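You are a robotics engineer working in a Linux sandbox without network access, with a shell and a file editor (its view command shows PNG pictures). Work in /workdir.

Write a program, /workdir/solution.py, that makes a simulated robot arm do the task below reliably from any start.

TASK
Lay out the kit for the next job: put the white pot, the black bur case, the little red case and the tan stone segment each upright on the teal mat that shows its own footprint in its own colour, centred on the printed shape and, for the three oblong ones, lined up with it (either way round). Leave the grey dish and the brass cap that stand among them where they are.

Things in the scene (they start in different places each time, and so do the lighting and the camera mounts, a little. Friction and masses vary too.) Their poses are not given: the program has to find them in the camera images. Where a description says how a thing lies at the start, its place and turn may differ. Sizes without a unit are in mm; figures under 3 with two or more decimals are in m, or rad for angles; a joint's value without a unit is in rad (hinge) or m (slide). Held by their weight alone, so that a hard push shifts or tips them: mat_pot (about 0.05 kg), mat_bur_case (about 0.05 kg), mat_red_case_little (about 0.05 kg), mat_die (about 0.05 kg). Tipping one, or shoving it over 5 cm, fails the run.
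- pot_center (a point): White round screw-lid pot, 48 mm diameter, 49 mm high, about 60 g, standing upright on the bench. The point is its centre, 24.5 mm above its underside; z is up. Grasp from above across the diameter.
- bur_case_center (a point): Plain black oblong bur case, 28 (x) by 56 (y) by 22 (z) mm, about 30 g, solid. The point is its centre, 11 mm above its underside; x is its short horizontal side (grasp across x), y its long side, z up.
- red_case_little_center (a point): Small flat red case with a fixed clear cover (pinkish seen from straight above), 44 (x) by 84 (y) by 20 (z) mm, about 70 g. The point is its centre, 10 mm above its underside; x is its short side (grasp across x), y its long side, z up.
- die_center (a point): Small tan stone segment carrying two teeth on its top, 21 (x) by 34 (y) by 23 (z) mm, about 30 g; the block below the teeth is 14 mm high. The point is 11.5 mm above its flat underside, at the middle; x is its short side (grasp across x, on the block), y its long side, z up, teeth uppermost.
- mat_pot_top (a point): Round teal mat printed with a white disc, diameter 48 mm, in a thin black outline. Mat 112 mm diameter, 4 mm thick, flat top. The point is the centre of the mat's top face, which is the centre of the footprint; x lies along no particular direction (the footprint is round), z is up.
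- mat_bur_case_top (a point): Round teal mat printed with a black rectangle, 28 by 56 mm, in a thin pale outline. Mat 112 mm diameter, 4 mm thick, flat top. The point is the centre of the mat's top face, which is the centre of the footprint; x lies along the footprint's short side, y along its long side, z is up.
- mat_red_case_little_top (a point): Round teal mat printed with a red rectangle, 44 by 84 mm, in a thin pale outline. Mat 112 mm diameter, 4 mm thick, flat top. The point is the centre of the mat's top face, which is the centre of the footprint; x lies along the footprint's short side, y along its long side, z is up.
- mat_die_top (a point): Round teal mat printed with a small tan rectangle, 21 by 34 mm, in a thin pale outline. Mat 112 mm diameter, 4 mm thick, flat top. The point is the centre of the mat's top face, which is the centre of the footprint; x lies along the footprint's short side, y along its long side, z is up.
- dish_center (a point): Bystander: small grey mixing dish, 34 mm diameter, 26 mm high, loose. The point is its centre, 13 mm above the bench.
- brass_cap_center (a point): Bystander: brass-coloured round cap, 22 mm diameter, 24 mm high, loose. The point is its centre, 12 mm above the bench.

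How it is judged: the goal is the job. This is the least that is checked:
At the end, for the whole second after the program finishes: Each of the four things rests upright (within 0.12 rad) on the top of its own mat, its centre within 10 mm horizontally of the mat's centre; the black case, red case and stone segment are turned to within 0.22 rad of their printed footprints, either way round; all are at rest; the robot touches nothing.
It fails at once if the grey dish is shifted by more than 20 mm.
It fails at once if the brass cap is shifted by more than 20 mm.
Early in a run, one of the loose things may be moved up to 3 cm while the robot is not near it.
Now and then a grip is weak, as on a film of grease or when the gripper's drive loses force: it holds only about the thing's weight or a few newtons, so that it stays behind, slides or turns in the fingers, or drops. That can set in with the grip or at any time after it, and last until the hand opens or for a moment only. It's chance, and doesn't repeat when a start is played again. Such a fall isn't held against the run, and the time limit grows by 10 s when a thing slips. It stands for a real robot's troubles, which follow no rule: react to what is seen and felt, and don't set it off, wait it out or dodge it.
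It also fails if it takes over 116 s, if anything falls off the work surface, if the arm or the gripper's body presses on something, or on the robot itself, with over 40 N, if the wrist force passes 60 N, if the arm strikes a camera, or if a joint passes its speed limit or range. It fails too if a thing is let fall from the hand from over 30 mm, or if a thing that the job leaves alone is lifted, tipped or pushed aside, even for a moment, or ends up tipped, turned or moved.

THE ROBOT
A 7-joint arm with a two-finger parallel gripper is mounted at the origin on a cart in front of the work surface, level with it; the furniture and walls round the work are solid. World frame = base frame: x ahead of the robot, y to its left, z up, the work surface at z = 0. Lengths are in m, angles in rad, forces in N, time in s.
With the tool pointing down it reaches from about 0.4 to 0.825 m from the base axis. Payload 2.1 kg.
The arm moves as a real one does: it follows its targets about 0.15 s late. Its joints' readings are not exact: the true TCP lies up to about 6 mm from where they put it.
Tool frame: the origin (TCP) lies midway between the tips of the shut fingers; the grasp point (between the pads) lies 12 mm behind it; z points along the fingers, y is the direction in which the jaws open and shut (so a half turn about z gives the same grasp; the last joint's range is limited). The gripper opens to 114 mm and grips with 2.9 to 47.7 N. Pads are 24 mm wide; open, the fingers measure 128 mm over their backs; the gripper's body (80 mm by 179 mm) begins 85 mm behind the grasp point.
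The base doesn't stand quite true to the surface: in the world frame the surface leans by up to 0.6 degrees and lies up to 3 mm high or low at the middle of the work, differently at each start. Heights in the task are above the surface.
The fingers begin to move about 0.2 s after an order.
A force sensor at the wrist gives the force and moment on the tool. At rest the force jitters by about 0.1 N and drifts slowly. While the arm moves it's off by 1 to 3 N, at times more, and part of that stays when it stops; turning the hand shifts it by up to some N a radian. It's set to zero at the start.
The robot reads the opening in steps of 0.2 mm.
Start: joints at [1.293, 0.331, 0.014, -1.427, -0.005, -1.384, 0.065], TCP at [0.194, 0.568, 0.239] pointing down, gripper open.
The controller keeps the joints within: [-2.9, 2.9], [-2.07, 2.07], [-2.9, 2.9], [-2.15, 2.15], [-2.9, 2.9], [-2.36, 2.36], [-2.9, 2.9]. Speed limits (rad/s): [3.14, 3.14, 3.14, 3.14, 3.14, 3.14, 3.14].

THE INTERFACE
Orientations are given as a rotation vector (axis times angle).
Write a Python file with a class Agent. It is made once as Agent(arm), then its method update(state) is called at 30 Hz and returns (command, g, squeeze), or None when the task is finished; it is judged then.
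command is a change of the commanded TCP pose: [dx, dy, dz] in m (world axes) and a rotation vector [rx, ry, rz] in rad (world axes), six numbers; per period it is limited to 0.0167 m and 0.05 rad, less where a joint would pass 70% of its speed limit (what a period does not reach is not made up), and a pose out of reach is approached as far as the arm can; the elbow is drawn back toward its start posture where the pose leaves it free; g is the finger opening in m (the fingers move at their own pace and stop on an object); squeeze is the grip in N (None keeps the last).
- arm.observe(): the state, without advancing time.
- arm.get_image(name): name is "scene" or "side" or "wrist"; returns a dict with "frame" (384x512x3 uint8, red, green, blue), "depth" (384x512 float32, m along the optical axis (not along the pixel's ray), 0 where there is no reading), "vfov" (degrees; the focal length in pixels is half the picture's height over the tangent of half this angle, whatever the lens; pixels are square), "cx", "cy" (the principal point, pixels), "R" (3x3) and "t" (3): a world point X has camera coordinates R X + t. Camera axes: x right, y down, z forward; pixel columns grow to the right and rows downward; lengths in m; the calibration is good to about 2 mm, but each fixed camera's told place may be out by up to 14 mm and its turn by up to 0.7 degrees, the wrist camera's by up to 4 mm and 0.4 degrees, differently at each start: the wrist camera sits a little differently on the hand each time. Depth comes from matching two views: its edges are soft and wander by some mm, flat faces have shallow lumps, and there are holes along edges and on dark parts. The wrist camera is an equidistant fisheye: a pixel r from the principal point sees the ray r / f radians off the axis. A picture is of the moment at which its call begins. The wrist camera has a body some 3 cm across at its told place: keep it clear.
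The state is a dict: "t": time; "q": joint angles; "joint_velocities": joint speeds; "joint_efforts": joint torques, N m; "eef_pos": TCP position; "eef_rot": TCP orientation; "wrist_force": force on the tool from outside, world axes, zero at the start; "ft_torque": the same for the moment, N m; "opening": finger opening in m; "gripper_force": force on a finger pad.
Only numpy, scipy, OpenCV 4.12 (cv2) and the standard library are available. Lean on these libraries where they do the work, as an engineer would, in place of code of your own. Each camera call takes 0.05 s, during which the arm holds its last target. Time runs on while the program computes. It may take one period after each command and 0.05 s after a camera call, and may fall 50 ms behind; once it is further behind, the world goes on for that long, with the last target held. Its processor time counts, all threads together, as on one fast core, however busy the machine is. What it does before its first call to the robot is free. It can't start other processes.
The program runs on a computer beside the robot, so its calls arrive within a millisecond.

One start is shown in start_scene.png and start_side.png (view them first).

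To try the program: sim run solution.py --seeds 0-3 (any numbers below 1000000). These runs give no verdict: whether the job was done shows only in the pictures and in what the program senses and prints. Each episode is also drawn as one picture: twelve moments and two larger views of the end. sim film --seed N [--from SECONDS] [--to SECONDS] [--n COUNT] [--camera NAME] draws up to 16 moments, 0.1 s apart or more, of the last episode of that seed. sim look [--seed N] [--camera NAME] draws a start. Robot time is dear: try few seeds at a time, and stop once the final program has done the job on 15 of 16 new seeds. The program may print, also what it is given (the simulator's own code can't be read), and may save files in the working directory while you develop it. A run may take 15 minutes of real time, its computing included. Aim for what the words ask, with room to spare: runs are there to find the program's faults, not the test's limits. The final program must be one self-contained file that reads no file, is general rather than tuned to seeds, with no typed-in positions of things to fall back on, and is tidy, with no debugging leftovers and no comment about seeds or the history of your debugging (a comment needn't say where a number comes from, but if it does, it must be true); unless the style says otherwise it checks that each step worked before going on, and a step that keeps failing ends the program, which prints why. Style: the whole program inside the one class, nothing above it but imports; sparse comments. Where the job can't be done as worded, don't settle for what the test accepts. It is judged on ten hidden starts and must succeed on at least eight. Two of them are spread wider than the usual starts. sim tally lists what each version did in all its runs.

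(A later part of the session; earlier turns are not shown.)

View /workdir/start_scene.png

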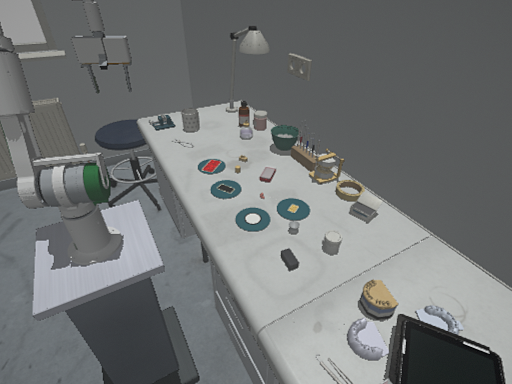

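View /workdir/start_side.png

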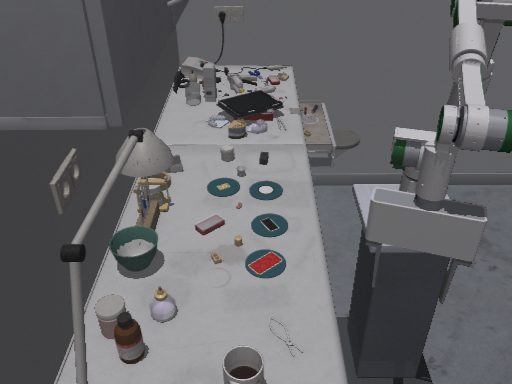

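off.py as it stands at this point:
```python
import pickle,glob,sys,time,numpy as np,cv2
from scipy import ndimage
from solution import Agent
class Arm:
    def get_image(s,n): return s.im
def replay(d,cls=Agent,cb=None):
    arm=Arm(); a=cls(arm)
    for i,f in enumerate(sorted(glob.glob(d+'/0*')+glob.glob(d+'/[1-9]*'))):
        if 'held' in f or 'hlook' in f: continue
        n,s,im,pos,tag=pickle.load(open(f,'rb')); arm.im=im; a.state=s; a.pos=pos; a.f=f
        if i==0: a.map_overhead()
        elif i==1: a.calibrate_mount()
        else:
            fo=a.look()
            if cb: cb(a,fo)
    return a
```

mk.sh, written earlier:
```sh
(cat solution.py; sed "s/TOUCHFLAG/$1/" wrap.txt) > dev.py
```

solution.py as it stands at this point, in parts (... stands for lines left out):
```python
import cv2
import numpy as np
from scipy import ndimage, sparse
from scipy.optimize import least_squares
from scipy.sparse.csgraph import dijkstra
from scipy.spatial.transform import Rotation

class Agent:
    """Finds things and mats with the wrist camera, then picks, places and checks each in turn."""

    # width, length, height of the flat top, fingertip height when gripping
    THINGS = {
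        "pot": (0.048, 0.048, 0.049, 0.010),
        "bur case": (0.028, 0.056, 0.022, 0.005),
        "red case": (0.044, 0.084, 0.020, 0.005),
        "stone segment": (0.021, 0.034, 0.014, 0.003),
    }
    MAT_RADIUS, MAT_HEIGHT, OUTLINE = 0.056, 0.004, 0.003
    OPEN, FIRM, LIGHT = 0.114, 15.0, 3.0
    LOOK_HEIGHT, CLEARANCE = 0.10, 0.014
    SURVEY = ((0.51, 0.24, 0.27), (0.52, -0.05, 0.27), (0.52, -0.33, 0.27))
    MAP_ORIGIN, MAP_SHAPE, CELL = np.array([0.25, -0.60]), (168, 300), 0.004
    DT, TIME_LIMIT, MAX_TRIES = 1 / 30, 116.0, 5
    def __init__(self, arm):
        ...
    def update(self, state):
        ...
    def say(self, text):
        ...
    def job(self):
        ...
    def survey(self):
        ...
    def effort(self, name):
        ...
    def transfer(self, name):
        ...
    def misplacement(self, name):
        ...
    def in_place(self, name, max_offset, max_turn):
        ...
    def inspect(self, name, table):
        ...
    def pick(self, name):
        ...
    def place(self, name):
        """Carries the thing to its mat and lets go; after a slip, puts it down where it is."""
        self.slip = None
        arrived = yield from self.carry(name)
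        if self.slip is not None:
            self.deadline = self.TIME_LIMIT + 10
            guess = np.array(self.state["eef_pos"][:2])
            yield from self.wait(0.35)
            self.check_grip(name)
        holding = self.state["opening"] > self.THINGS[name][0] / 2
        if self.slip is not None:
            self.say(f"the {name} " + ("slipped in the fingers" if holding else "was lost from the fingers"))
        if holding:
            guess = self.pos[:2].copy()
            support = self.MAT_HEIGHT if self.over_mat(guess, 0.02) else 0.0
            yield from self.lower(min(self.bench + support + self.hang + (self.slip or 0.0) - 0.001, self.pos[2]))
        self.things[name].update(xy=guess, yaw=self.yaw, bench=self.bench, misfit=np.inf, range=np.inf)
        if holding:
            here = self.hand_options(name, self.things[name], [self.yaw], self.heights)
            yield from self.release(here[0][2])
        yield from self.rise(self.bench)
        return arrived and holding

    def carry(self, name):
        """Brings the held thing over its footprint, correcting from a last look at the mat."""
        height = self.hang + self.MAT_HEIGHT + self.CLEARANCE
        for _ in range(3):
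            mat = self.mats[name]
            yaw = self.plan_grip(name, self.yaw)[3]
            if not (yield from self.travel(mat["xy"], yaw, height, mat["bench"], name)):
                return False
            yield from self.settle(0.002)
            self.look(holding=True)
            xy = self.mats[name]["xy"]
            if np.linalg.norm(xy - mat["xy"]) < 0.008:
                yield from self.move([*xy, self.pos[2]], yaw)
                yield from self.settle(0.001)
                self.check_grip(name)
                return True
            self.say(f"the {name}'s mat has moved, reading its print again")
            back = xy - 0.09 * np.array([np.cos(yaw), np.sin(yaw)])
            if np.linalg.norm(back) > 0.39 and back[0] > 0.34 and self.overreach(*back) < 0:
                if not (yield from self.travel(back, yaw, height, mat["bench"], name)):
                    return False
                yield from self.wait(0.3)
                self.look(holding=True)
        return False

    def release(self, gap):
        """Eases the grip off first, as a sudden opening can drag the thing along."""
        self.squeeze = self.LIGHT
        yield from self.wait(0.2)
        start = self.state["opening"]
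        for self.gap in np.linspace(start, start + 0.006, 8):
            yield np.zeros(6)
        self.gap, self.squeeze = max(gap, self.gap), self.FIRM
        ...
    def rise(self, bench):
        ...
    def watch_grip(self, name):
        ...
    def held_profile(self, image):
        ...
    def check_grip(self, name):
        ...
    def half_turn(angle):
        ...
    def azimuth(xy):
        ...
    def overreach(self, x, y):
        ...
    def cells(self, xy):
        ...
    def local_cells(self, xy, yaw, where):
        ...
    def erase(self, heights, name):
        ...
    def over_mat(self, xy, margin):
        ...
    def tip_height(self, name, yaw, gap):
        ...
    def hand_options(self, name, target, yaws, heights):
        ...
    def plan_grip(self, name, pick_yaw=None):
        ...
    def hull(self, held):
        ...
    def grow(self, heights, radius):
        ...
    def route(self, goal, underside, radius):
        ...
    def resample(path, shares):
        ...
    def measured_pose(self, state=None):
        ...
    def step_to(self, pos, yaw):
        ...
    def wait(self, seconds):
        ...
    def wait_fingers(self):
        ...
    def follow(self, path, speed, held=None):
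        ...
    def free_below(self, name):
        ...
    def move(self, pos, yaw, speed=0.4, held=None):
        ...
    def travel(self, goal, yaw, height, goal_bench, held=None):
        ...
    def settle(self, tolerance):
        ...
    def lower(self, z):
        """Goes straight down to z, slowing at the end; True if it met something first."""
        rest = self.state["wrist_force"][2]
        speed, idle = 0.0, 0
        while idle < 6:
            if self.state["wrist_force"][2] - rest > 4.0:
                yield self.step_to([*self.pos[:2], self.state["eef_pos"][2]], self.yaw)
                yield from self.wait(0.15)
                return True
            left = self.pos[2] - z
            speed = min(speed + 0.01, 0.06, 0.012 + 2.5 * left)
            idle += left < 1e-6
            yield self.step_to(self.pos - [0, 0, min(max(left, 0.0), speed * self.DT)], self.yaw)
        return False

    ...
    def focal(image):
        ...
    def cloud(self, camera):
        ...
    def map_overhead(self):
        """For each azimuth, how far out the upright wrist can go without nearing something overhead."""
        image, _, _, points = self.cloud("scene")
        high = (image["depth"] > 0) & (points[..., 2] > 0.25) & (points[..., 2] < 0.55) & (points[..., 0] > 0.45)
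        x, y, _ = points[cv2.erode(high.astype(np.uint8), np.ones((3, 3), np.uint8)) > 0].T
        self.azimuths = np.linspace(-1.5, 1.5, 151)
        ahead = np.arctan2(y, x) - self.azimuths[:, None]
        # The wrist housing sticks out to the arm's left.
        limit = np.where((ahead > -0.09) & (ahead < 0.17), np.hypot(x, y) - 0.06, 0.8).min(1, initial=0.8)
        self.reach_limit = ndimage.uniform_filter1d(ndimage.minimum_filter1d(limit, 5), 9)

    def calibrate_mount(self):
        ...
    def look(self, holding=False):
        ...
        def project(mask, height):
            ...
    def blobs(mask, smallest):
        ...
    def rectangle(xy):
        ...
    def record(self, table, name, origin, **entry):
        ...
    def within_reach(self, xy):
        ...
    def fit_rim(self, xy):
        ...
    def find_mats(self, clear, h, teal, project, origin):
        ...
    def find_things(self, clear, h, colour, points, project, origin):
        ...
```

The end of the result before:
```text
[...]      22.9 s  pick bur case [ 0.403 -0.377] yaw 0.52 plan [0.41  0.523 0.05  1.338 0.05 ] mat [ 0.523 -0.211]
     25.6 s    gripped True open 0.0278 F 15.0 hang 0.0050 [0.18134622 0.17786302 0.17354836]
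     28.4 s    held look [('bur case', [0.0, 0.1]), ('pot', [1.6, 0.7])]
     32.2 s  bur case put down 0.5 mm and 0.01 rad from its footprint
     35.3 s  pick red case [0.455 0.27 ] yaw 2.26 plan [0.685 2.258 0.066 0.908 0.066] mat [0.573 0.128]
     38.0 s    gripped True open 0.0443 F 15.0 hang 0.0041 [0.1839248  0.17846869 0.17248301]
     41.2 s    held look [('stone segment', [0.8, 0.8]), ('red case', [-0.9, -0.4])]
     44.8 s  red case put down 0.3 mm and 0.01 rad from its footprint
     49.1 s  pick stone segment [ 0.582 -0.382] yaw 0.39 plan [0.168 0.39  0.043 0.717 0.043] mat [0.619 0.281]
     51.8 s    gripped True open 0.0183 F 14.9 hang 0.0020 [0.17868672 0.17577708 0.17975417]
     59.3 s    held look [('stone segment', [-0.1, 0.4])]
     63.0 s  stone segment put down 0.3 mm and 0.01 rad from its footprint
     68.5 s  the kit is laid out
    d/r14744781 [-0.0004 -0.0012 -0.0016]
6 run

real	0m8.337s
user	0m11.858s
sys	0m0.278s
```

```bash
cd /workdir; cat > v10.py <<'E'
from off import *
T=[]
for d in sys.argv[1:]:
    last={}
    def cb(a,fo):
        for k,n in fo:
            e=(a.things if k=='thing' else a.mats)[n]
            if (k,n) in last and .007<np.linalg.norm(e['xy']-last[k,n][1])<.05: print(d,k,n,round(last[k,n][0],1),round(a.state['t'],1),(e['xy']-last[k,n][1]).round(3),round(a.half_turn(e['yaw']-last[k,n][2]),2))
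            last[k,n]=(a.state['t'],e['xy'],e['yaw'])
    replay(d,cb=cb)
    T.append(np.hstack([pickle.load(open(f,'rb'))[2]['frame'][:260,90:450,::-1] for f in sorted(glob.glob(d+'/*_look*'))[-3:]]))
cv2.imwrite('d/a.png',np.vstack(T[:6]))
E
python3 v10.py d/r146* d/r147* d/r1428*; ls -t pics | head -3
```

View /workdir/d/a.png

```text
d/r14613946 mat pot 2.3 3.9 [-0.02 -0.01] 0.08
d/r14741075 mat stone segment 2.3 9.6 [0.023 0.009] 0.0
d/r14744781 mat stone segment 46.2 63.1 [-0.012  0.01 ] 0.0
d/r14289147 thing bur case 2.3 3.9 [0.008 0.009] 0.01
film_21_8.png
film_21_7.png
film_21_6.png
```

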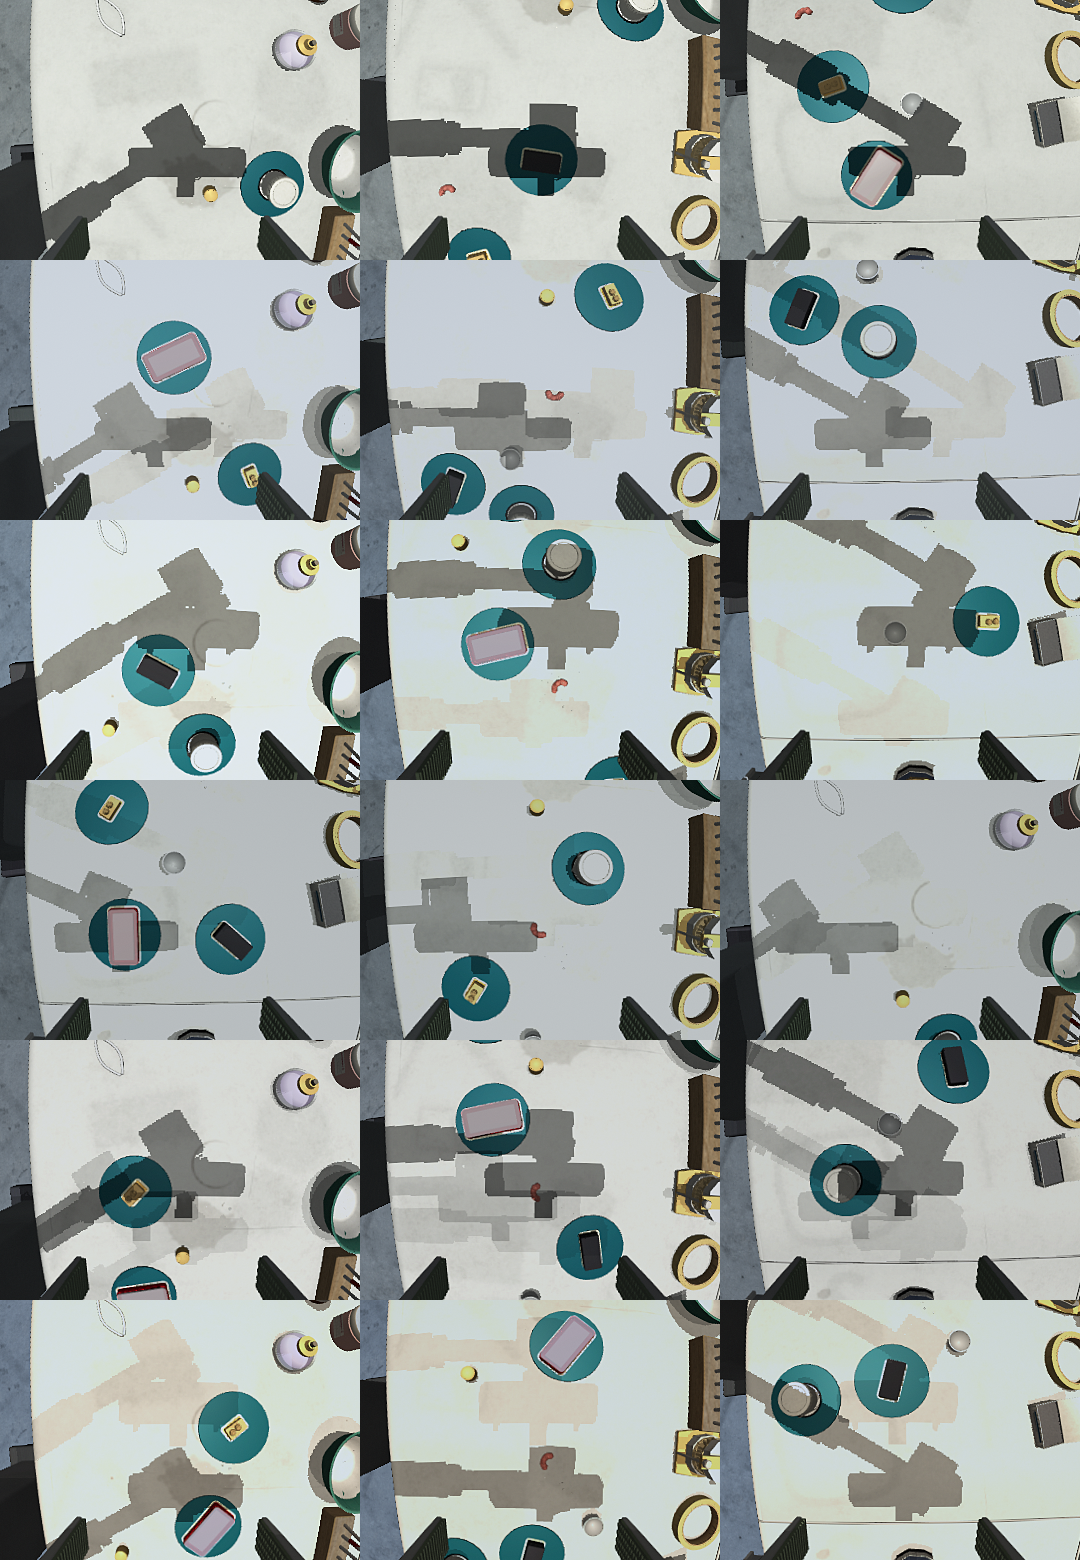

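```bash
cd /workdir; cat > v11.py <<'E'
from off import *
from scipy.spatial.transform import Rotation as Ro
d='d/r14744781'
def cb(a,fo):
    if ('mat','stone segment') in fo: print(round(a.state['t'],1),a.pos.round(3),a.mats['stone segment']['xy'].round(4),a.plane.round(4),a.measured_pose()[1].as_matrix()[:2,2].round(3))
a=replay(d,cb=cb); print(a.overreach(.619,.281))
log=pickle.load(open(d+'/log.pkl','rb'))[0]
for s,p,y,g in [l for l in log if 58<l[0]['t']<64.5][::3]: print(round(s['t'],2),(p*1000).round(1),((s['eef_pos']-p)*1000).round(1),Ro.from_rotvec(s['eef_rot']).as_matrix()[:2,2].round(3),s['wrist_force'].round(1),round(s['opening'],4),s['joint_efforts'][:6].round(1))
E
python3 v11.py; sim film --seed 8 --from 58.5 --to 64 --n 12 --camera side
```

```text
2.3 [0.51 0.24 0.27] [0.62   0.2796] [-0.001  -0.0055 -0.0002] [0.005 0.002]
9.6 [ 0.435 -0.035  0.099] [0.62   0.2796] [-0.0115 -0.0044  0.0039] [-0.001 -0.002]
34.0 [0.572 0.127 0.097] [0.6193 0.2814] [-0.0006 -0.0003 -0.0013] [-0. -0.]
44.8 [0.572 0.128 0.098] [0.6203 0.2817] [-0.0039 -0.0065  0.0011] [-0.     0.001]
46.2 [0.62  0.282 0.097] [0.6187 0.2807] [-0.007  -0.007   0.0039] [0.012 0.005]
63.1 [0.619 0.281 0.098] [0.6065 0.2903] [-0.0047 -0.0068  0.0025] [0.007 0.004]
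65.4 [0.51 0.24 0.27] [0.6065 0.2903] [-0.0005 -0.0053 -0.0003] [-0.001  0.   ]
0.003124708179128133
58.02 [620.8 249.9  18.6] [  2.1 -15.7  -0.3] [-0.  0.] [ 0.2  0.2 -0.3] 0.0183 [  1.3 -24.1  -0.8  11.3  -0.5  -0.3]
58.17 [619.6 259.1  18.6] [  1.2 -11.6   1.4] [0.003 0.002] [-1.   1.8 -0.4] 0.0183 [  0.1 -19.9  -0.6  11.   -0.6  -0.3]
58.33 [619.  266.8  18.6] [ 2.  -9.8  1. ] [0.005 0.002] [-0.3  0.1 -1. ] 0.0183 [  1.3 -20.6   0.2  11.1  -0.6  -0.3]
58.48 [618.8 272.8  18.6] [ 0.4 -7.9  0.3] [0.001 0.001] [-0.3  1.3 -0.2] 0.0183 [  0.9 -20.8  -0.2  11.2  -0.6  -0.2]
58.62 [618.8 277.1  18.6] [ 0.3 -5.7 -0.1] [0.001 0.001] [-0.7  0.9 -0.4] 0.0183 [  0.9 -20.9  -0.2  11.2  -0.5  -0.3]
58.77 [618.8 279.7  18.6] [ 0.2 -3.2 -0.2] [0.001 0.001] [ 0.3  0.3 -0.1] 0.0183 [  1.  -21.   -0.9  11.2  -0.3  -0.3]
58.92 [618.8 280.5  18.6] [-0.3 -0.2 -0.3] [-0.     0.002] [-0.5  0.6 -0.1] 0.0183 [  0.9 -21.   -2.   11.2  -0.1  -0.3]
59.08 [618.8 280.5  18.6] [-0.3  0.6 -0.2] [-0.     0.001] [-0.2  0.7 -0.5] 0.0183 [  1.2 -21.1  -1.8  11.2  -0.1  -0.3]
59.17 [618.8 280.5  18.6] [-0.1  0.4 -0.2] [-0.     0.001] [-0.2  0.6 -0.4] 0.0183 [  1.3 -21.1  -1.8  11.2  -0.1  -0.2]
59.27 [618.7 280.6  18.6] [-0.1  0.1 -0.2] [-0.     0.001] [-0.2  0.5 -0.3] 0.0183 [  1.3 -21.   -1.8  11.3  -0.1  -0.3]
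59.42 [618.7 280.9  18.6] [ 0.  -0.2 -0.2] [-0.     0.001] [-0.1  0.6 -0.3] 0.0183 [  1.3 -21.   -1.8  11.2  -0.1  -0.3]
59.52 [618.7 280.9  18.6] [-0.  -0.  -0.2] [-0.     0.001] [-0.4  0.6 -0.4] 0.0183 [  1.3 -21.   -1.8  11.2  -0.1  -0.3]
59.62 [618.7 280.9  18.6] [-0.1  0.2 -0.2] [-0.     0.001] [-0.4  0.5 -0.2] 0.0183 [  1.2 -21.1  -1.9  11.2  -0.1  -0.2]
59.77 [618.7 280.9  17.6] [-0.1  0.2  0.8] [-0.     0.001] [-0.3  0.5 -0.2] 0.0183 [  1.2 -21.1  -1.9  11.2  -0.1  -0.2]
59.88 [618.7 280.9  13.8] [-0.2  0.1  4.3] [-0.001  0.   ] [-0.2  0.6 -0.1] 0.0183 [  1.3 -20.6  -1.9  10.9  -0.1   0.2]
59.98 [618.7 280.9  10.2] [-0.1  0.1  6.3] [-0.001 -0.   ] [-0.4  0.7  0.4] 0.0183 [  1.3 -20.8  -1.9   9.3  -0.1   0.3]
60.08 [618.7 280.9   7.3] [1.  0.7 6.3] [0.001 0.001] [ 0.   0.5 -0.1] 0.0183 [  1.3 -21.2  -1.9   7.2  -0.1   0.2]
60.17 [618.7 280.9   5.2] [1.9 1.2 5.4] [0.003 0.003] [-0.4  0.6 -0.4] 0.0183 [  1.3 -21.3  -1.9   7.   -0.1   0.2]
60.27 [618.7 280.9   3.5] [1.1 0.8 3.9] [0.002 0.002] [-0.4  0.6 -0.4] 0.0183 [  1.3 -21.4  -2.    7.1  -0.1   0.3]
60.38 [618.7 280.9   2.6] [0.6 0.6 2.4] [0.001 0.001] [-0.2  0.7 -0.4] 0.0183 [  1.3 -21.4  -2.    7.   -0.1   0.2]
60.48 [618.7 280.9   2.6] [0.4 0.4 1.1] [0.001 0.001] [-0.3  0.8  1.4] 0.0183 [  1.2 -20.1  -2.    6.6  -0.    0.2]
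60.58 [618.7 280.9   2.6] [0.4 0.4 1. ] [0.001 0.001] [-0.3  0.8  2.7] 0.0183 [  1.2 -19.5  -2.    6.4  -0.    0.2]
60.67 [618.7 280.9   2.6] [0.3 0.4 1. ] [0.001 0.001] [-0.4  0.8  3.3] 0.0186 [  1.1 -19.   -2.    6.2  -0.1   0.2]
60.77 [618.7 280.9   2.6] [0.3 0.4 0.9] [0.001 0.001] [-0.4  0.9  4.5] 0.0186 [  1.1 -18.4  -2.    6.1  -0.    0.3]
60.88 [618.7 280.9   2.6] [0.3 0.4 0.9] [0.001 0.001] [-0.3  1.   5.6] 0.0186 [  1.1 -17.8  -2.    6.1  -0.    0.3]
60.98 [618.7 280.9   2.6] [0.3 0.4 0.9] [0.001 0.001] [-0.3  0.9  5.9] 0.0186 [  1.  -17.5  -2.    6.3   0.    0.2]
61.08 [618.7 280.9   2.6] [ 0.4  0.3 -0.1] [0.001 0.001] [0.3 0.9 2.6] 0.0198 [  1.3 -20.3  -2.    6.7   0.1   0.1]
61.17 [618.7 280.9   2.6] [ 1.  -0.6 -0.1] [0.002 0.001] [0.7 0.8 3.5] 0.0221 [  1.4 -19.   -1.8   6.9   0.1  -0.2]
61.27 [618.7 280.9   2.6] [ 1.6 -2.1 -0.1] [0.002 0.   ] [0.9 0.2 3.8] 0.0257 [  2.1 -18.7  -1.2   7.2   0.2  -0.6]
61.38 [618.7 280.9   2.6] [ 2.1 -4.2 -0. ] [ 0.003 -0.005] [ 0.9 -0.1  4.5] 0.0369 [  2.6 -18.6  -0.9   7.5   0.3  -0.4]
61.48 [618.7 280.9   3.2] [ 1.2 -3.4 -0.6] [ 0.002 -0.004] [ 0.4 -0.6  4.8] 0.0424 [  2.3 -18.   -0.9   7.9   0.4  -0.3]
61.58 [618.7 280.9  10.9] [ 0.4 -2.2 -8.3] [ 0.    -0.003] [ 0.5 -0.4  4.4] 0.0428 [  2.3 -19.9  -1.    8.8   0.3  -0.3]
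61.67 [618.7 280.9  26.4] [ -2.8  -0.3 -23.8] [-0.008  0.001] [ 0.4 -0.2  1. ] 0.0431 [  2.1 -33.3  -1.3  10.9   0.2  -0.4]
61.77 [618.7 280.9  46.6] [ -7.4   0.4 -36.4] [-0.019 -0.003] [-1.1 -0.2 -0.6] 0.0431 [  1.3 -34.8  -1.6  12.2  -0.5  -0.2]
61.88 [618.7 280.9  67.5] [ -4.5   2.9 -38.8] [-0.008  0.001] [-1.1  0.  -1.4] 0.0431 [  0.5 -32.2  -2.   11.6  -0.5  -0.3]
61.98 [618.7 280.9  85. ] [ -1.4   2.9 -34.2] [0.002 0.004] [-0.5  0.7  0.8] 0.0431 [  0.7 -29.9  -1.8  11.2  -0.1  -0.2]
62.08 [618.7 280.9  95.5] [ -0.9   2.7 -24.8] [0.005 0.006] [-0.1  0.1  0.4] 0.0431 [  0.6 -29.   -1.8  11.2  -0.1  -0.2]
62.17 [618.7 280.9  97.6] [ -0.8   2.6 -11.6] [0.007 0.006] [0.8 1.  0.5] 0.0431 [  0.  -28.1  -2.   11.   -0.1  -0.2]
62.27 [618.7 280.9  97.6] [-0.8  2.6 -3.4] [0.007 0.005] [-0.1  1.4  0.4] 0.0431 [ -0.4 -28.2  -1.9  11.2  -0.1  -0.2]
62.38 [618.7 280.9  97.6] [-1.2  2.3 -1.5] [0.006 0.005] [-0.5  0.6 -0.1] 0.0431 [ -0.9 -29.7  -2.   11.7  -0.1  -0.2]
62.48 [618.7 280.9  97.6] [-1.3  1.5 -1.2] [0.005 0.004] [-0.4  0.4 -0.2] 0.0514 [ -1.2 -29.9  -1.9  11.9  -0.1  -0.2]
62.58 [618.7 280.9  97.6] [-1.1  1.2 -0.9] [0.005 0.003] [-0.1  0.7 -0. ] 0.0643 [ -1.5 -30.   -1.9  11.9  -0.1  -0.2]
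62.67 [618.7 280.9  97.6] [-0.8  0.9 -0.6] [0.006 0.004] [-0.2  0.7 -0.2] 0.0776 [ -1.4 -29.9  -2.   11.9  -0.1  -0.2]
62.77 [618.7 280.9  97.6] [-0.5  0.4 -0.4] [0.006 0.004] [-0.4  0.4 -0.2] 0.0912 [ -1.3 -29.9  -1.9  11.9  -0.1  -0.1]
62.88 [618.7 280.9  97.6] [-0.3  0.2 -0.3] [0.007 0.004] [-0.3  0.5 -0.2] 0.1047 [ -1.2 -29.9  -2.   11.9  -0.1  -0.1]
62.98 [618.7 280.9  97.6] [-0.2 -0.  -0.2] [0.007 0.004] [-0.4  0.5 -0. ] 0.1123 [ -0.9 -29.9  -2.   11.9  -0.1  -0. ]
63.21 [616.4 279.8  97.8] [ 2.3  0.7 -0.3] [0.007 0.004] [-0.4  0.7 -0. ] 0.1135 [ -0.3 -29.8  -1.9  11.9  -0.1   0. ]
63.31 [609.4 276.3  97.9] [ 9.   4.1 -0.2] [0.006 0.004] [-0.5  0.9 -0.2] 0.1135 [ -1.7 -31.4  -0.3   9.8  -0.4  -0.2]
63.41 [598.6 270.6  97.9] [17.6  8.   1.5] [0.006 0.003] [-1.1  0.2  0.3] 0.1135 [ -1.3 -30.4  -0.    7.1  -0.5   0.2]
63.51 [584.9 263.2  98.1] [23.4 11.4  1.7] [0.005 0.003] [ 0.5  1.  -0.2] 0.1135 [ -1.4 -30.4  -0.1   7.3  -0.6   0.2]
63.61 [569.5 255.3  98.2] [27.4 13.4  1.9] [0.005 0.003] [0.5 0.3 0.3] 0.1135 [ -1.4 -29.2   0.    7.3  -0.6   0.2]
63.71 [552.9 249.2  98.3] [30.1 12.   2.1] [0.005 0.003] [ 0.8 -1.4 -0.2] 0.1135 [ -1.3 -27.9   0.2   7.3  -0.6   0.2]
63.81 [537.  245.5  98.4] [30.7  7.9  2.3] [0.005 0.003] [-0.7  0.5 -0.6] 0.1135 [ -1.2 -26.5   0.4   7.3  -0.6   0.2]
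63.91 [523.8 242.9  98.5] [28.   3.2  2.5] [0.003 0.001] [ 1.1 -1.2 -0.9] 0.1135 [ -0.7 -25.    0.9   7.3  -0.5   0.3]
64.01 [514.6 241.   98.6] [20.7  1.9  2.5] [-0.001 -0.   ] [1.7 0.7 0. ] 0.1135 [ -1.3 -24.2   0.5   7.3  -0.6   0.3]
64.11 [510.3 240.1  98.6] [12.6  1.9  2.7] [-0.001 -0.001] [ 0.4 -0.3 -0.3] 0.1135 [ -1.4 -22.8   0.4   7.4  -0.5   0.3]
64.21 [510.  240.  100.7] [ 5.8 -0.4  0.7] [-0.    -0.001] [0.6 0.2 0.4] 0.1135 [  1.4 -22.1  -0.    7.5  -0.    0.4]
64.31 [510.  240.  111.7] [  2.8  -1.1 -10. ] [ 0. -0.] [ 0.6 -0.1 -0.3] 0.1135 [  1.4 -23.7  -1.2   7.6  -0.1   0.1]
64.41 [510.  240.  130.9] [  1.6  -0.7 -25.5] [0.002 0.002] [ 1.3  0.1 -1.2] 0.1135 [  1.3 -24.8  -1.3  12.5  -0.1  -0.3]
picture: /workdir/pics/part_4_8.png
```

```bash
cd /workdir; python3 - <<'E'
s=open('solution.py').read()
def rep(a,b):
    global s
    assert s.count(a)==1,(s.count(a),a); s=s.replace(a,b)
def block(a,b,new):
    global s
    i=s.index(a); j=s.index(b); s=s[:i]+new+s[j:]
rep("0.014, 0.003)","0.014, 0.005)")
rep("(0.028, 0.056, 0.022, 0.005)","(0.028, 0.056, 0.022, 0.006)")
rep("(0.044, 0.084, 0.020, 0.005)","(0.044, 0.084, 0.020, 0.006)")
rep("(self.slip or 0.0) - 0.001,","(self.slip or 0.0),")
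rep("np.hypot(x, y) - 0.06,","np.hypot(x, y) - 0.075,")
block("    def carry(","    def rise(",'''    def carry(self, name):
        """Brings the held thing over its footprint, correcting from a last look at the mat."""
        height = self.hang + self.MAT_HEIGHT + self.CLEARANCE
        yaw = self.plan_grip(name, self.yaw)[3]
        for _ in range(3):
            mat = self.mats[name]
            if not (yield from self.travel(mat["xy"], yaw, height, mat["bench"], name)):
                return False
            yield from self.settle(0.002)
            self.look(holding=True)
            if np.linalg.norm(self.mats[name]["xy"] - mat["xy"]) < 0.006:
                break
        yield from self.move([*self.mats[name]["xy"], self.pos[2]], yaw)
        yield from self.settle(0.001)
        self.check_grip(name)
        return True

    def release(self, gap):
        """Eases the grip off and lifts a little while opening, so as to drag neither thing nor mat."""
        self.squeeze = self.LIGHT
        yield from self.wait(0.2)
        for opening in self.state["opening"] + np.linspace(0.001, 0.006, 8):
            self.gap = opening
            yield self.step_to(self.pos + [0, 0, 0.0003], self.yaw)
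        self.gap, self.squeeze = max(gap, self.gap), self.FIRM
        yield from self.wait_fingers()

''')
rep("""        while idle < 6:
            if self.state["wrist_force"][2] - rest > 4.0:
                yield self.step_to([*self.pos[:2], self.state["eef_pos"][2]], self.yaw)
""","""        while idle < 8:
            if self.state["wrist_force"][2] - rest > (2.5 if idle else 4.0):
                yield self.step_to([*self.pos[:2], self.state["eef_pos"][2] + 0.0003], self.yaw)
""")
open('solution.py','w').write(s)
E
sh mk.sh False; cat >> dev.py <<'E'
    dropped=set()
    def follow(s,path,speed,held=None):
        g=super().follow(path,speed,held); i=0; L=np.linalg.norm(path[-1,:2]-path[0,:2]); go=held and L>.1 and held not in s.dropped; t0=None
        while True:
            try: c=next(g)
            except StopIteration as e:
                if t0: s.gap=0.
                return e.value
            if go and t0 is None and np.linalg.norm(s.pos[:2]-path[0,:2])>.35*L and s.pos[2]-s.hang<.026:
                s.dropped.add(held); t0=s.state['t']; s.gap=s.state['opening']+.002; s.say('FORCED DROP')
            if t0 and s.state['t']>t0+.14: s.gap=0.
            yield c
E
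sim run dev.py --seeds 8-11 | grep -v -e printed -e "held look"
```

```text
seed 8: ran (96.22 s, 1.88 s of it while the program computed)
  peaks (forces smoothed over 0.04 s; joint_speed as a share of its limit): {'wrist_N': 4.01, 'joint_speed': 0.54}
    d/r14999487
      9.5 s  pick pot [ 0.433 -0.038] yaw 2.33 plan [ 1.147 -0.785  0.07  -0.785  0.07 ] mat [ 0.391 -0.237]
     13.0 s    gripped True open 0.0469 F 15.0 hang 0.0103 [0.16193533 0.1589045  0.15536293]
     14.3 s  FORCED DROP
     14.7 s    slip 0.0188 [0.0715 0.0209 0.0208] open 0.0483 F 0.1
     15.0 s    slip 0.0190 [0.0756 0.0212 0.0208] open 0.0476 F 15.0
     15.0 s  the pot slipped in the fingers
     17.8 s  pick pot [ 0.393 -0.159] yaw 2.33 plan [ 1.859 -0.785  0.066 -0.785  0.07 ] mat [ 0.391 -0.238]
     20.8 s    gripped True open 0.0469 F 15.0 hang 0.0103 [0.16205871 0.15883708 0.15551628]
     26.1 s  pot put down 2.0 mm and 0.00 rad from its footprint
     29.5 s  pick bur case [ 0.404 -0.376] yaw 0.53 plan [0.407 0.526 0.05  1.336 0.05 ] mat [ 0.523 -0.211]
     32.4 s    gripped True open 0.0278 F 15.0 hang 0.0059 [0.18260863 0.17873827 0.17484008]
     33.5 s  FORCED DROP
     33.9 s    slip 0.0087 [0.0096 0.0097 0.0096] open 0.0290 F 0.0
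     34.2 s    slip 0.0087 [0.0096 0.0097 0.0096] open 0.0017 F 0.0
     34.2 s  the bur case was lost from the fingers
     36.6 s  pick bur case [ 0.475 -0.315] yaw 0.78 plan [0.334 0.781 0.05  1.34  0.05 ] mat [ 0.524 -0.21 ]
     39.5 s    gripped True open 0.0278 F 15.0 hang 0.0060 [0.18273722 0.17922291 0.17491475]
     43.1 s    contact 0.0005
     45.4 s  bur case put down 0.8 mm and 0.01 rad from its footprint
     48.5 s  pick red case [0.455 0.27 ] yaw 2.25 plan [0.686 2.255 0.066 0.908 0.066] mat [0.573 0.128]
     51.2 s    gripped True open 0.0443 F 14.9 hang 0.0053 [0.18559042 0.17990385 0.17402335]
     52.7 s  FORCED DROP
     53.0 s    slip 0.0202 [0.0454 0.0224 0.0218] open 0.0457 F 0.0
     53.4 s    slip 0.0202 [0.0454 0.0224 0.0218] open 0.0017 F 0.0
     53.4 s  the red case was lost from the fingers
     55.8 s  pick red case [0.508 0.212] yaw 1.69 plan [0.454 1.688 0.066 0.908 0.066] mat [0.573 0.128]
     58.7 s    gripped True open 0.0443 F 15.0 hang 0.0055 [0.18598694 0.18015215 0.17437918]
     64.6 s  red case put down 0.9 mm and 0.02 rad from its footprint
     69.0 s  pick stone segment [ 0.582 -0.382] yaw 0.37 plan [0.178 0.369 0.043 0.722 0.043] mat [0.619 0.281]
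     71.6 s    gripped True open 0.0183 F 15.0 hang 0.0040 [0.18096995 0.17826511 0.18191493]
     74.7 s  FORCED DROP
     75.1 s    slip 0.0265 [0.0279 0.0294 0.0353] open 0.0198 F 0.0
     75.5 s    slip 0.0265 [0.0279 0.0294 0.0353] open 0.0005 F 0.0
     75.5 s  the stone segment was lost from the fingers
     77.9 s  pick stone segment [ 0.686 -0.144] yaw 0.35 plan [0.332 0.347 0.043 0.722 0.043] mat [0.619 0.281]
     80.5 s    gripped True open 0.0224 F 15.0 hang 0.0050 [0.18306528 0.18143038 0.17984428]
     89.2 s  stone segment put down 1.8 mm and 0.01 rad from its footprint
     94.7 s  the kit is laid out
    d/r14999487 [-0.0005 -0.0011 -0.0013]
seed 9: ran (104.15 s, 2.45 s of it while the program computed)
  peaks (forces smoothed over 0.04 s; joint_speed as a share of its limit): {'wrist_N': 5.74, 'joint_speed': 0.66}
    d/r15000033
      9.7 s  pick bur case [ 0.575 -0.108] yaw 0.23 plan [ 0.465  0.232  0.05  -0.678  0.05 ] mat [ 0.463 -0.325]
     12.8 s    gripped True open 0.0278 F 15.0 hang 0.0060 [0.18190831 0.17832938 0.17456153]
     14.4 s  FORCED DROP
     14.7 s    slip 0.0089 [0.0103 0.0099 0.0098] open 0.0290 F 0.0
     15.1 s    slip 0.0089 [0.0103 0.0099 0.0098] open 0.0017 F 2.2
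     15.1 s  the bur case was lost from the fingers
     20.2 s  pick red case [0.619 0.261] yaw 2.33 plan [ 6.38  -0.809  0.066 -0.053  0.054] mat [ 0.463 -0.144]
     23.2 s    gripped True open 0.0443 F 15.0 hang 0.0061 [0.18586099 0.18014175 0.1743466 ]
     25.5 s  FORCED DROP
     25.9 s    slip 0.0158 [0.0181 0.0175 0.0169] open 0.0457 F 0.0
     26.2 s    slip 0.0158 [0.0181 0.0175 0.0169] open 0.0017 F 0.0
     26.2 s  the red case was lost from the fingers
     31.0 s  pick stone segment [0.423 0.255] yaw 1.63 plan [ 0.165 -1.516  0.043 -1.226  0.043] mat [0.437 0.071]
     33.6 s    gripped True open 0.0183 F 14.9 hang 0.0049 [0.18211989 0.17864582 0.18236092]
     34.8 s  FORCED DROP
     35.1 s    slip 0.0205 [0.0228 0.0229 0.0216] open 0.0202 F 0.0
     35.5 s    slip 0.0205 [0.0228 0.0229 0.0216] open 0.0005 F 0.0
     35.5 s  the stone segment was lost from the fingers
     37.9 s  pick stone segment [0.43  0.171] yaw 1.76 plan [ 0.088 -1.378  0.043 -1.233  0.043] mat [0.437 0.071]
     40.6 s    gripped True open 0.0181 F 15.0 hang 0.0050 [0.18121062 0.178758   0.18239099]
     46.2 s  stone segment put down 0.7 mm and 0.02 rad from its footprint
     49.5 s  pick bur case [ 0.458 -0.149] yaw 3.11 plan [ 1.054 -0.036  0.05  -0.681  0.05 ] mat [ 0.463 -0.325]
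     52.3 s    gripped True open 0.0278 F 15.0 hang 0.0060 [0.18243662 0.17842136 0.1745273 ]
     58.5 s  bur case put down 1.1 mm and 0.01 rad from its footprint
     61.5 s  pick red case [0.629 0.086] yaw 2.54 plan [ 0.274 -0.598  0.066 -0.059  0.066] mat [ 0.463 -0.143]
     64.3 s    gripped True open 0.0443 F 15.0 hang 0.0056 [0.1855866  0.17974293 0.17383663]
     71.8 s  red case put down 0.6 mm and 0.01 rad from its footprint
     75.8 s  pick pot [ 0.599 -0.305] yaw 2.60 plan [ 1.159 -1.309  0.07  -1.309  0.07 ] mat [0.613 0.081]
     78.8 s    gripped True open 0.0469 F 18.5 hang 0.0093 [0.16062407 0.15701802 0.1537607 ]
     81.0 s  FORCED DROP
     81.3 s    slip 0.0044 [0.0046 0.005  0.0049] open 0.0483 F 0.0
     81.7 s    slip 0.0188 [0.0767 0.0208 0.0209] open 0.0476 F 15.0
     81.7 s  the pot slipped in the fingers
     84.5 s  pick pot [ 0.654 -0.143] yaw 1.81 plan [ 0.7   -1.309  0.07  -1.309  0.07 ] mat [0.613 0.081]
     87.5 s    gripped True open 0.0469 F 15.0 hang 0.0101 [0.16126363 0.15820958 0.15470569]
     94.6 s  pot put down 1.0 mm and 0.00 rad from its footprint
    102.7 s  the kit is laid out
    d/r15000033 [ 0.0009  0.0018 -0.0021]
seed 10: ran (107.1 s, 1.87 s of it while the program computed)
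  peaks (forces smoothed over 0.04 s; joint_speed as a share of its limit): {'wrist_N': 7.46, 'joint_speed': 0.33}
    d/r14999822
      9.8 s  pick bur case [0.389 0.305] yaw 1.71 plan [ 0.957  1.714  0.05  -0.191  0.05 ] mat [ 0.502 -0.35 ]
     13.2 s    gripped True open 0.0278 F 15.0 hang 0.0060 [0.18544187 0.18148649 0.17760728]
     16.2 s  FORCED DROP
     16.6 s    slip 0.0196 [0.0464 0.0216 0.0218] open 0.0293 F 0.0
     17.0 s    slip 0.0196 [0.0464 0.0216 0.0218] open 0.0005 F 0.0
     17.0 s  the bur case was lost from the fingers
     21.4 s  pick stone segment [0.62  0.159] yaw 0.30 plan [0.273 0.302 0.043 0.824 0.043] mat [ 0.489 -0.088]
     24.5 s    gripped True open 0.0183 F 15.0 hang 0.0051 [0.18475106 0.18401518 0.18061498]
     26.1 s  FORCED DROP
     26.4 s    slip 0.0408 [0.0422 0.0454 0.0483] open 0.0198 F 0.0
     26.6 s    slip 0.0408 [0.0422 0.0454 0.0483] open 0.0040 F 0.0
     26.9 s    slip 0.0408 [0.0422 0.0454 0.0483] open 0.0005 F 0.0
     26.9 s  the stone segment was lost from the fingers
     31.9 s  pick pot [0.529 0.054] yaw 2.33 plan [1.577 2.094 0.068 1.833 0.07 ] mat [ 0.569 -0.226]
     35.0 s    gripped True open 0.0469 F 15.0 hang 0.0101 [0.16433355 0.16126737 0.15765455]
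     36.7 s  FORCED DROP
     37.1 s    slip 0.0159 [0.0734 0.0177 0.0174] open 0.0488 F 0.0
     37.4 s    slip 0.0154 [0.0738 0.0171 0.0171] open 0.0476 F 15.0
     37.4 s  the pot slipped in the fingers
     40.5 s  pick pot [ 0.493 -0.068] yaw 1.26 plan [1.506 1.833 0.068 1.833 0.07 ] mat [ 0.569 -0.226]
     43.5 s    gripped True open 0.0469 F 15.0 hang 0.0099 [0.16431959 0.16095942 0.1574086 ]
     50.9 s  pot put down 0.8 mm and 0.00 rad from its footprint
     54.2 s  pick bur case [0.423 0.055] yaw 1.14 plan [ 0.677  1.138  0.05  -0.215  0.05 ] mat [ 0.503 -0.35 ]
     57.0 s    gripped True open 0.0278 F 15.0 hang 0.0057 [0.18556494 0.18135136 0.17755051]
     58.5 s    slip 0.0000 [0.0032 0.0034 0.0032] open 0.0060 F 0.0
     58.8 s    slip 0.0000 [0.0032 0.0034 0.0032] open 0.0005 F 0.0
     58.8 s  the bur case was lost from the fingers
     62.8 s  pick stone segment [0.61  0.041] yaw 0.92 plan [1.271 0.92  0.043 0.805 0.043] mat [ 0.488 -0.088]
     65.5 s    gripped True open 0.0183 F 15.0 hang 0.0045 [0.18375339 0.18391086 0.17999782]
     72.1 s  stone segment put down 0.5 mm and 0.00 rad from its footprint
     73.2 s  pick bur case [0.433 0.015] yaw 0.98 plan [ 0.6    0.983  0.05  -0.215  0.05 ] mat [ 0.503 -0.35 ]
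     76.0 s    gripped True open 0.0278 F 15.0 hang 0.0057 [0.1850315  0.18158267 0.17771345]
     82.0 s    contact 0.0002
     84.3 s  bur case put down 1.3 mm and 0.02 rad from its footprint
     88.6 s  pick red case [ 0.644 -0.033] yaw 3.06 plan [ 0.016 -0.077  0.066 -0.102  0.066] mat [0.486 0.235]
     91.3 s    gripped True open 0.0445 F 14.8 hang 0.0059 [0.18853515 0.18295404 0.17774823]
     93.1 s  FORCED DROP
     93.4 s    slip 0.0176 [0.0205 0.0195 0.0186] open 0.0464 F 0.0
     93.8 s    slip 0.0176 [0.0205 0.0195 0.0186] open 0.0038 F 0.0
     93.8 s  the red case was lost from the fingers
     96.2 s  pick red case [0.644 0.097] yaw 3.03 plan [ 0.013 -0.113  0.066 -0.102  0.066] mat [0.486 0.235]
     99.0 s    gripped True open 0.0443 F 15.0 hang 0.0059 [0.18870813 0.1829524  0.17766309]
    105.6 s  red case put down 1.0 mm and 0.01 rad from its footprint
    105.6 s  the kit is laid out
    d/r14999822 [-0.0015 -0.0022  0.0009]
seed 11: ran (108.73 s, 1.98 s of it while the program computed)
  peaks (forces smoothed over 0.04 s; joint_speed as a share of its limit): {'wrist_N': 5.34, 'joint_speed': 0.49}
    d/r14999820
      8.5 s  pick pot [ 0.536 -0.138] yaw 1.55 plan [0.921 1.571 0.07  1.571 0.07 ] mat [ 0.428 -0.376]
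     11.9 s    gripped True open 0.0469 F 15.0 hang 0.0102 [0.16442639 0.16121879 0.15795197]
     13.7 s  FORCED DROP
     14.2 s    slip 0.0185 [0.0759 0.0205 0.0201] open 0.0476 F 15.0
     14.6 s    slip 0.0183 [0.0759 0.0204 0.0201] open 0.0476 F 15.0
     14.6 s  the pot slipped in the fingers
     19.8 s  pick red case [0.606 0.255] yaw 1.63 plan [0.053 1.626 0.066 1.528 0.066] mat [ 0.651 -0.007]
     22.6 s    gripped True open 0.0443 F 14.9 hang 0.0059 [0.18875347 0.18319105 0.17736068]
     24.1 s  FORCED DROP
     24.4 s    slip 0.0060 [0.0068 0.0067 0.0065] open 0.0455 F 0.0
     24.7 s    slip 0.0060 [0.0068 0.0067 0.0065] open 0.0138 F 0.0
     24.7 s  the red case was lost from the fingers
     27.1 s  pick red case [0.653 0.142] yaw 1.61 plan [0.054 1.613 0.066 1.528 0.066] mat [ 0.651 -0.007]
     30.3 s    gripped True open 0.0443 F 15.0 hang 0.0058 [0.18904412 0.18307874 0.17750002]
     36.0 s  red case put down 0.5 mm and 0.00 rad from its footprint
     37.4 s  pick pot [ 0.631 -0.201] yaw 1.77 plan [0.867 1.571 0.07  1.571 0.07 ] mat [ 0.428 -0.376]
     41.0 s    gripped True open 0.0469 F 15.0 hang 0.0100 [0.16419682 0.16092329 0.15760353]
     48.1 s  pot put down 0.8 mm and 0.00 rad from its footprint
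     51.7 s  pick bur case [0.436 0.091] yaw 1.01 plan [ 0.861  1.015  0.05  -0.668  0.05 ] mat [ 0.581 -0.383]
     55.0 s    gripped True open 0.0278 F 15.0 hang 0.0060 [0.18526419 0.1816604  0.1777406 ]
     57.4 s  FORCED DROP
     57.8 s    slip 0.0194 [0.0294 0.0216 0.0206] open 0.0293 F 0.0
     58.2 s    slip 0.0194 [0.0294 0.0216 0.0206] open 0.0005 F 0.0
     58.2 s  the bur case was lost from the fingers
     60.6 s  pick bur case [ 0.472 -0.096] yaw 0.28 plan [ 0.485  0.276  0.05  -0.668  0.05 ] mat [ 0.581 -0.383]
     64.1 s    gripped True open 0.0278 F 15.0 hang 0.0060 [0.18528293 0.18147272 0.17779198]
     64.5 s    slip 0.0101 [0.0117 0.0112 0.0108] open 0.0278 F 2.7
     64.9 s    slip 0.0101 [0.0117 0.0112 0.0108] open 0.0005 F 0.0
     64.9 s  the bur case was lost from the fingers
     67.1 s  pick bur case [ 0.47  -0.091] yaw 0.29 plan [ 0.485  0.292  0.05  -0.668  0.05 ] mat [ 0.581 -0.383]
     69.8 s    gripped True open 0.0278 F 15.0 hang 0.0060 [0.185328   0.18154831 0.17754562]
     77.7 s  bur case put down 0.6 mm and 0.01 rad from its footprint
     83.5 s  pick stone segment [ 0.4   -0.168] yaw 2.00 plan [ 1.017 -1.144  0.043  0.889  0.043] mat [0.481 0.347]
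     86.2 s    gripped True open 0.0183 F 15.0 hang 0.0049 [0.18444054 0.18330552 0.18067528]
     88.6 s  FORCED DROP
     88.9 s    slip 0.0054 [0.0135 0.006  0.0047] open 0.0195 F 0.0
     89.3 s    slip 0.0054 [0.0135 0.006  0.0047] open 0.0005 F 0.0
     89.3 s  the stone segment was lost from the fingers
     91.7 s  pick stone segment [0.435 0.036] yaw 2.58 plan [ 0.814 -0.565  0.043  0.889  0.043] mat [0.481 0.347]
     94.4 s    gripped True open 0.0183 F 15.0 hang 0.0048 [0.18437631 0.18356907 0.18054293]
    102.0 s  stone segment put down 1.8 mm and 0.02 rad from its footprint
    107.2 s  the kit is laid out
    d/r14999820 [-0.0024  0.0018  0.0006]
seed 8 drawn, picture: /workdir/pics/film_25_8.png
seed 9 drawn, picture: /workdir/pics/film_25_9.png
seed 10 drawn, picture: /workdir/pics/film_25_10.png
seed 11 drawn, picture: /workdir/pics/film_25_11.png
4 run
```

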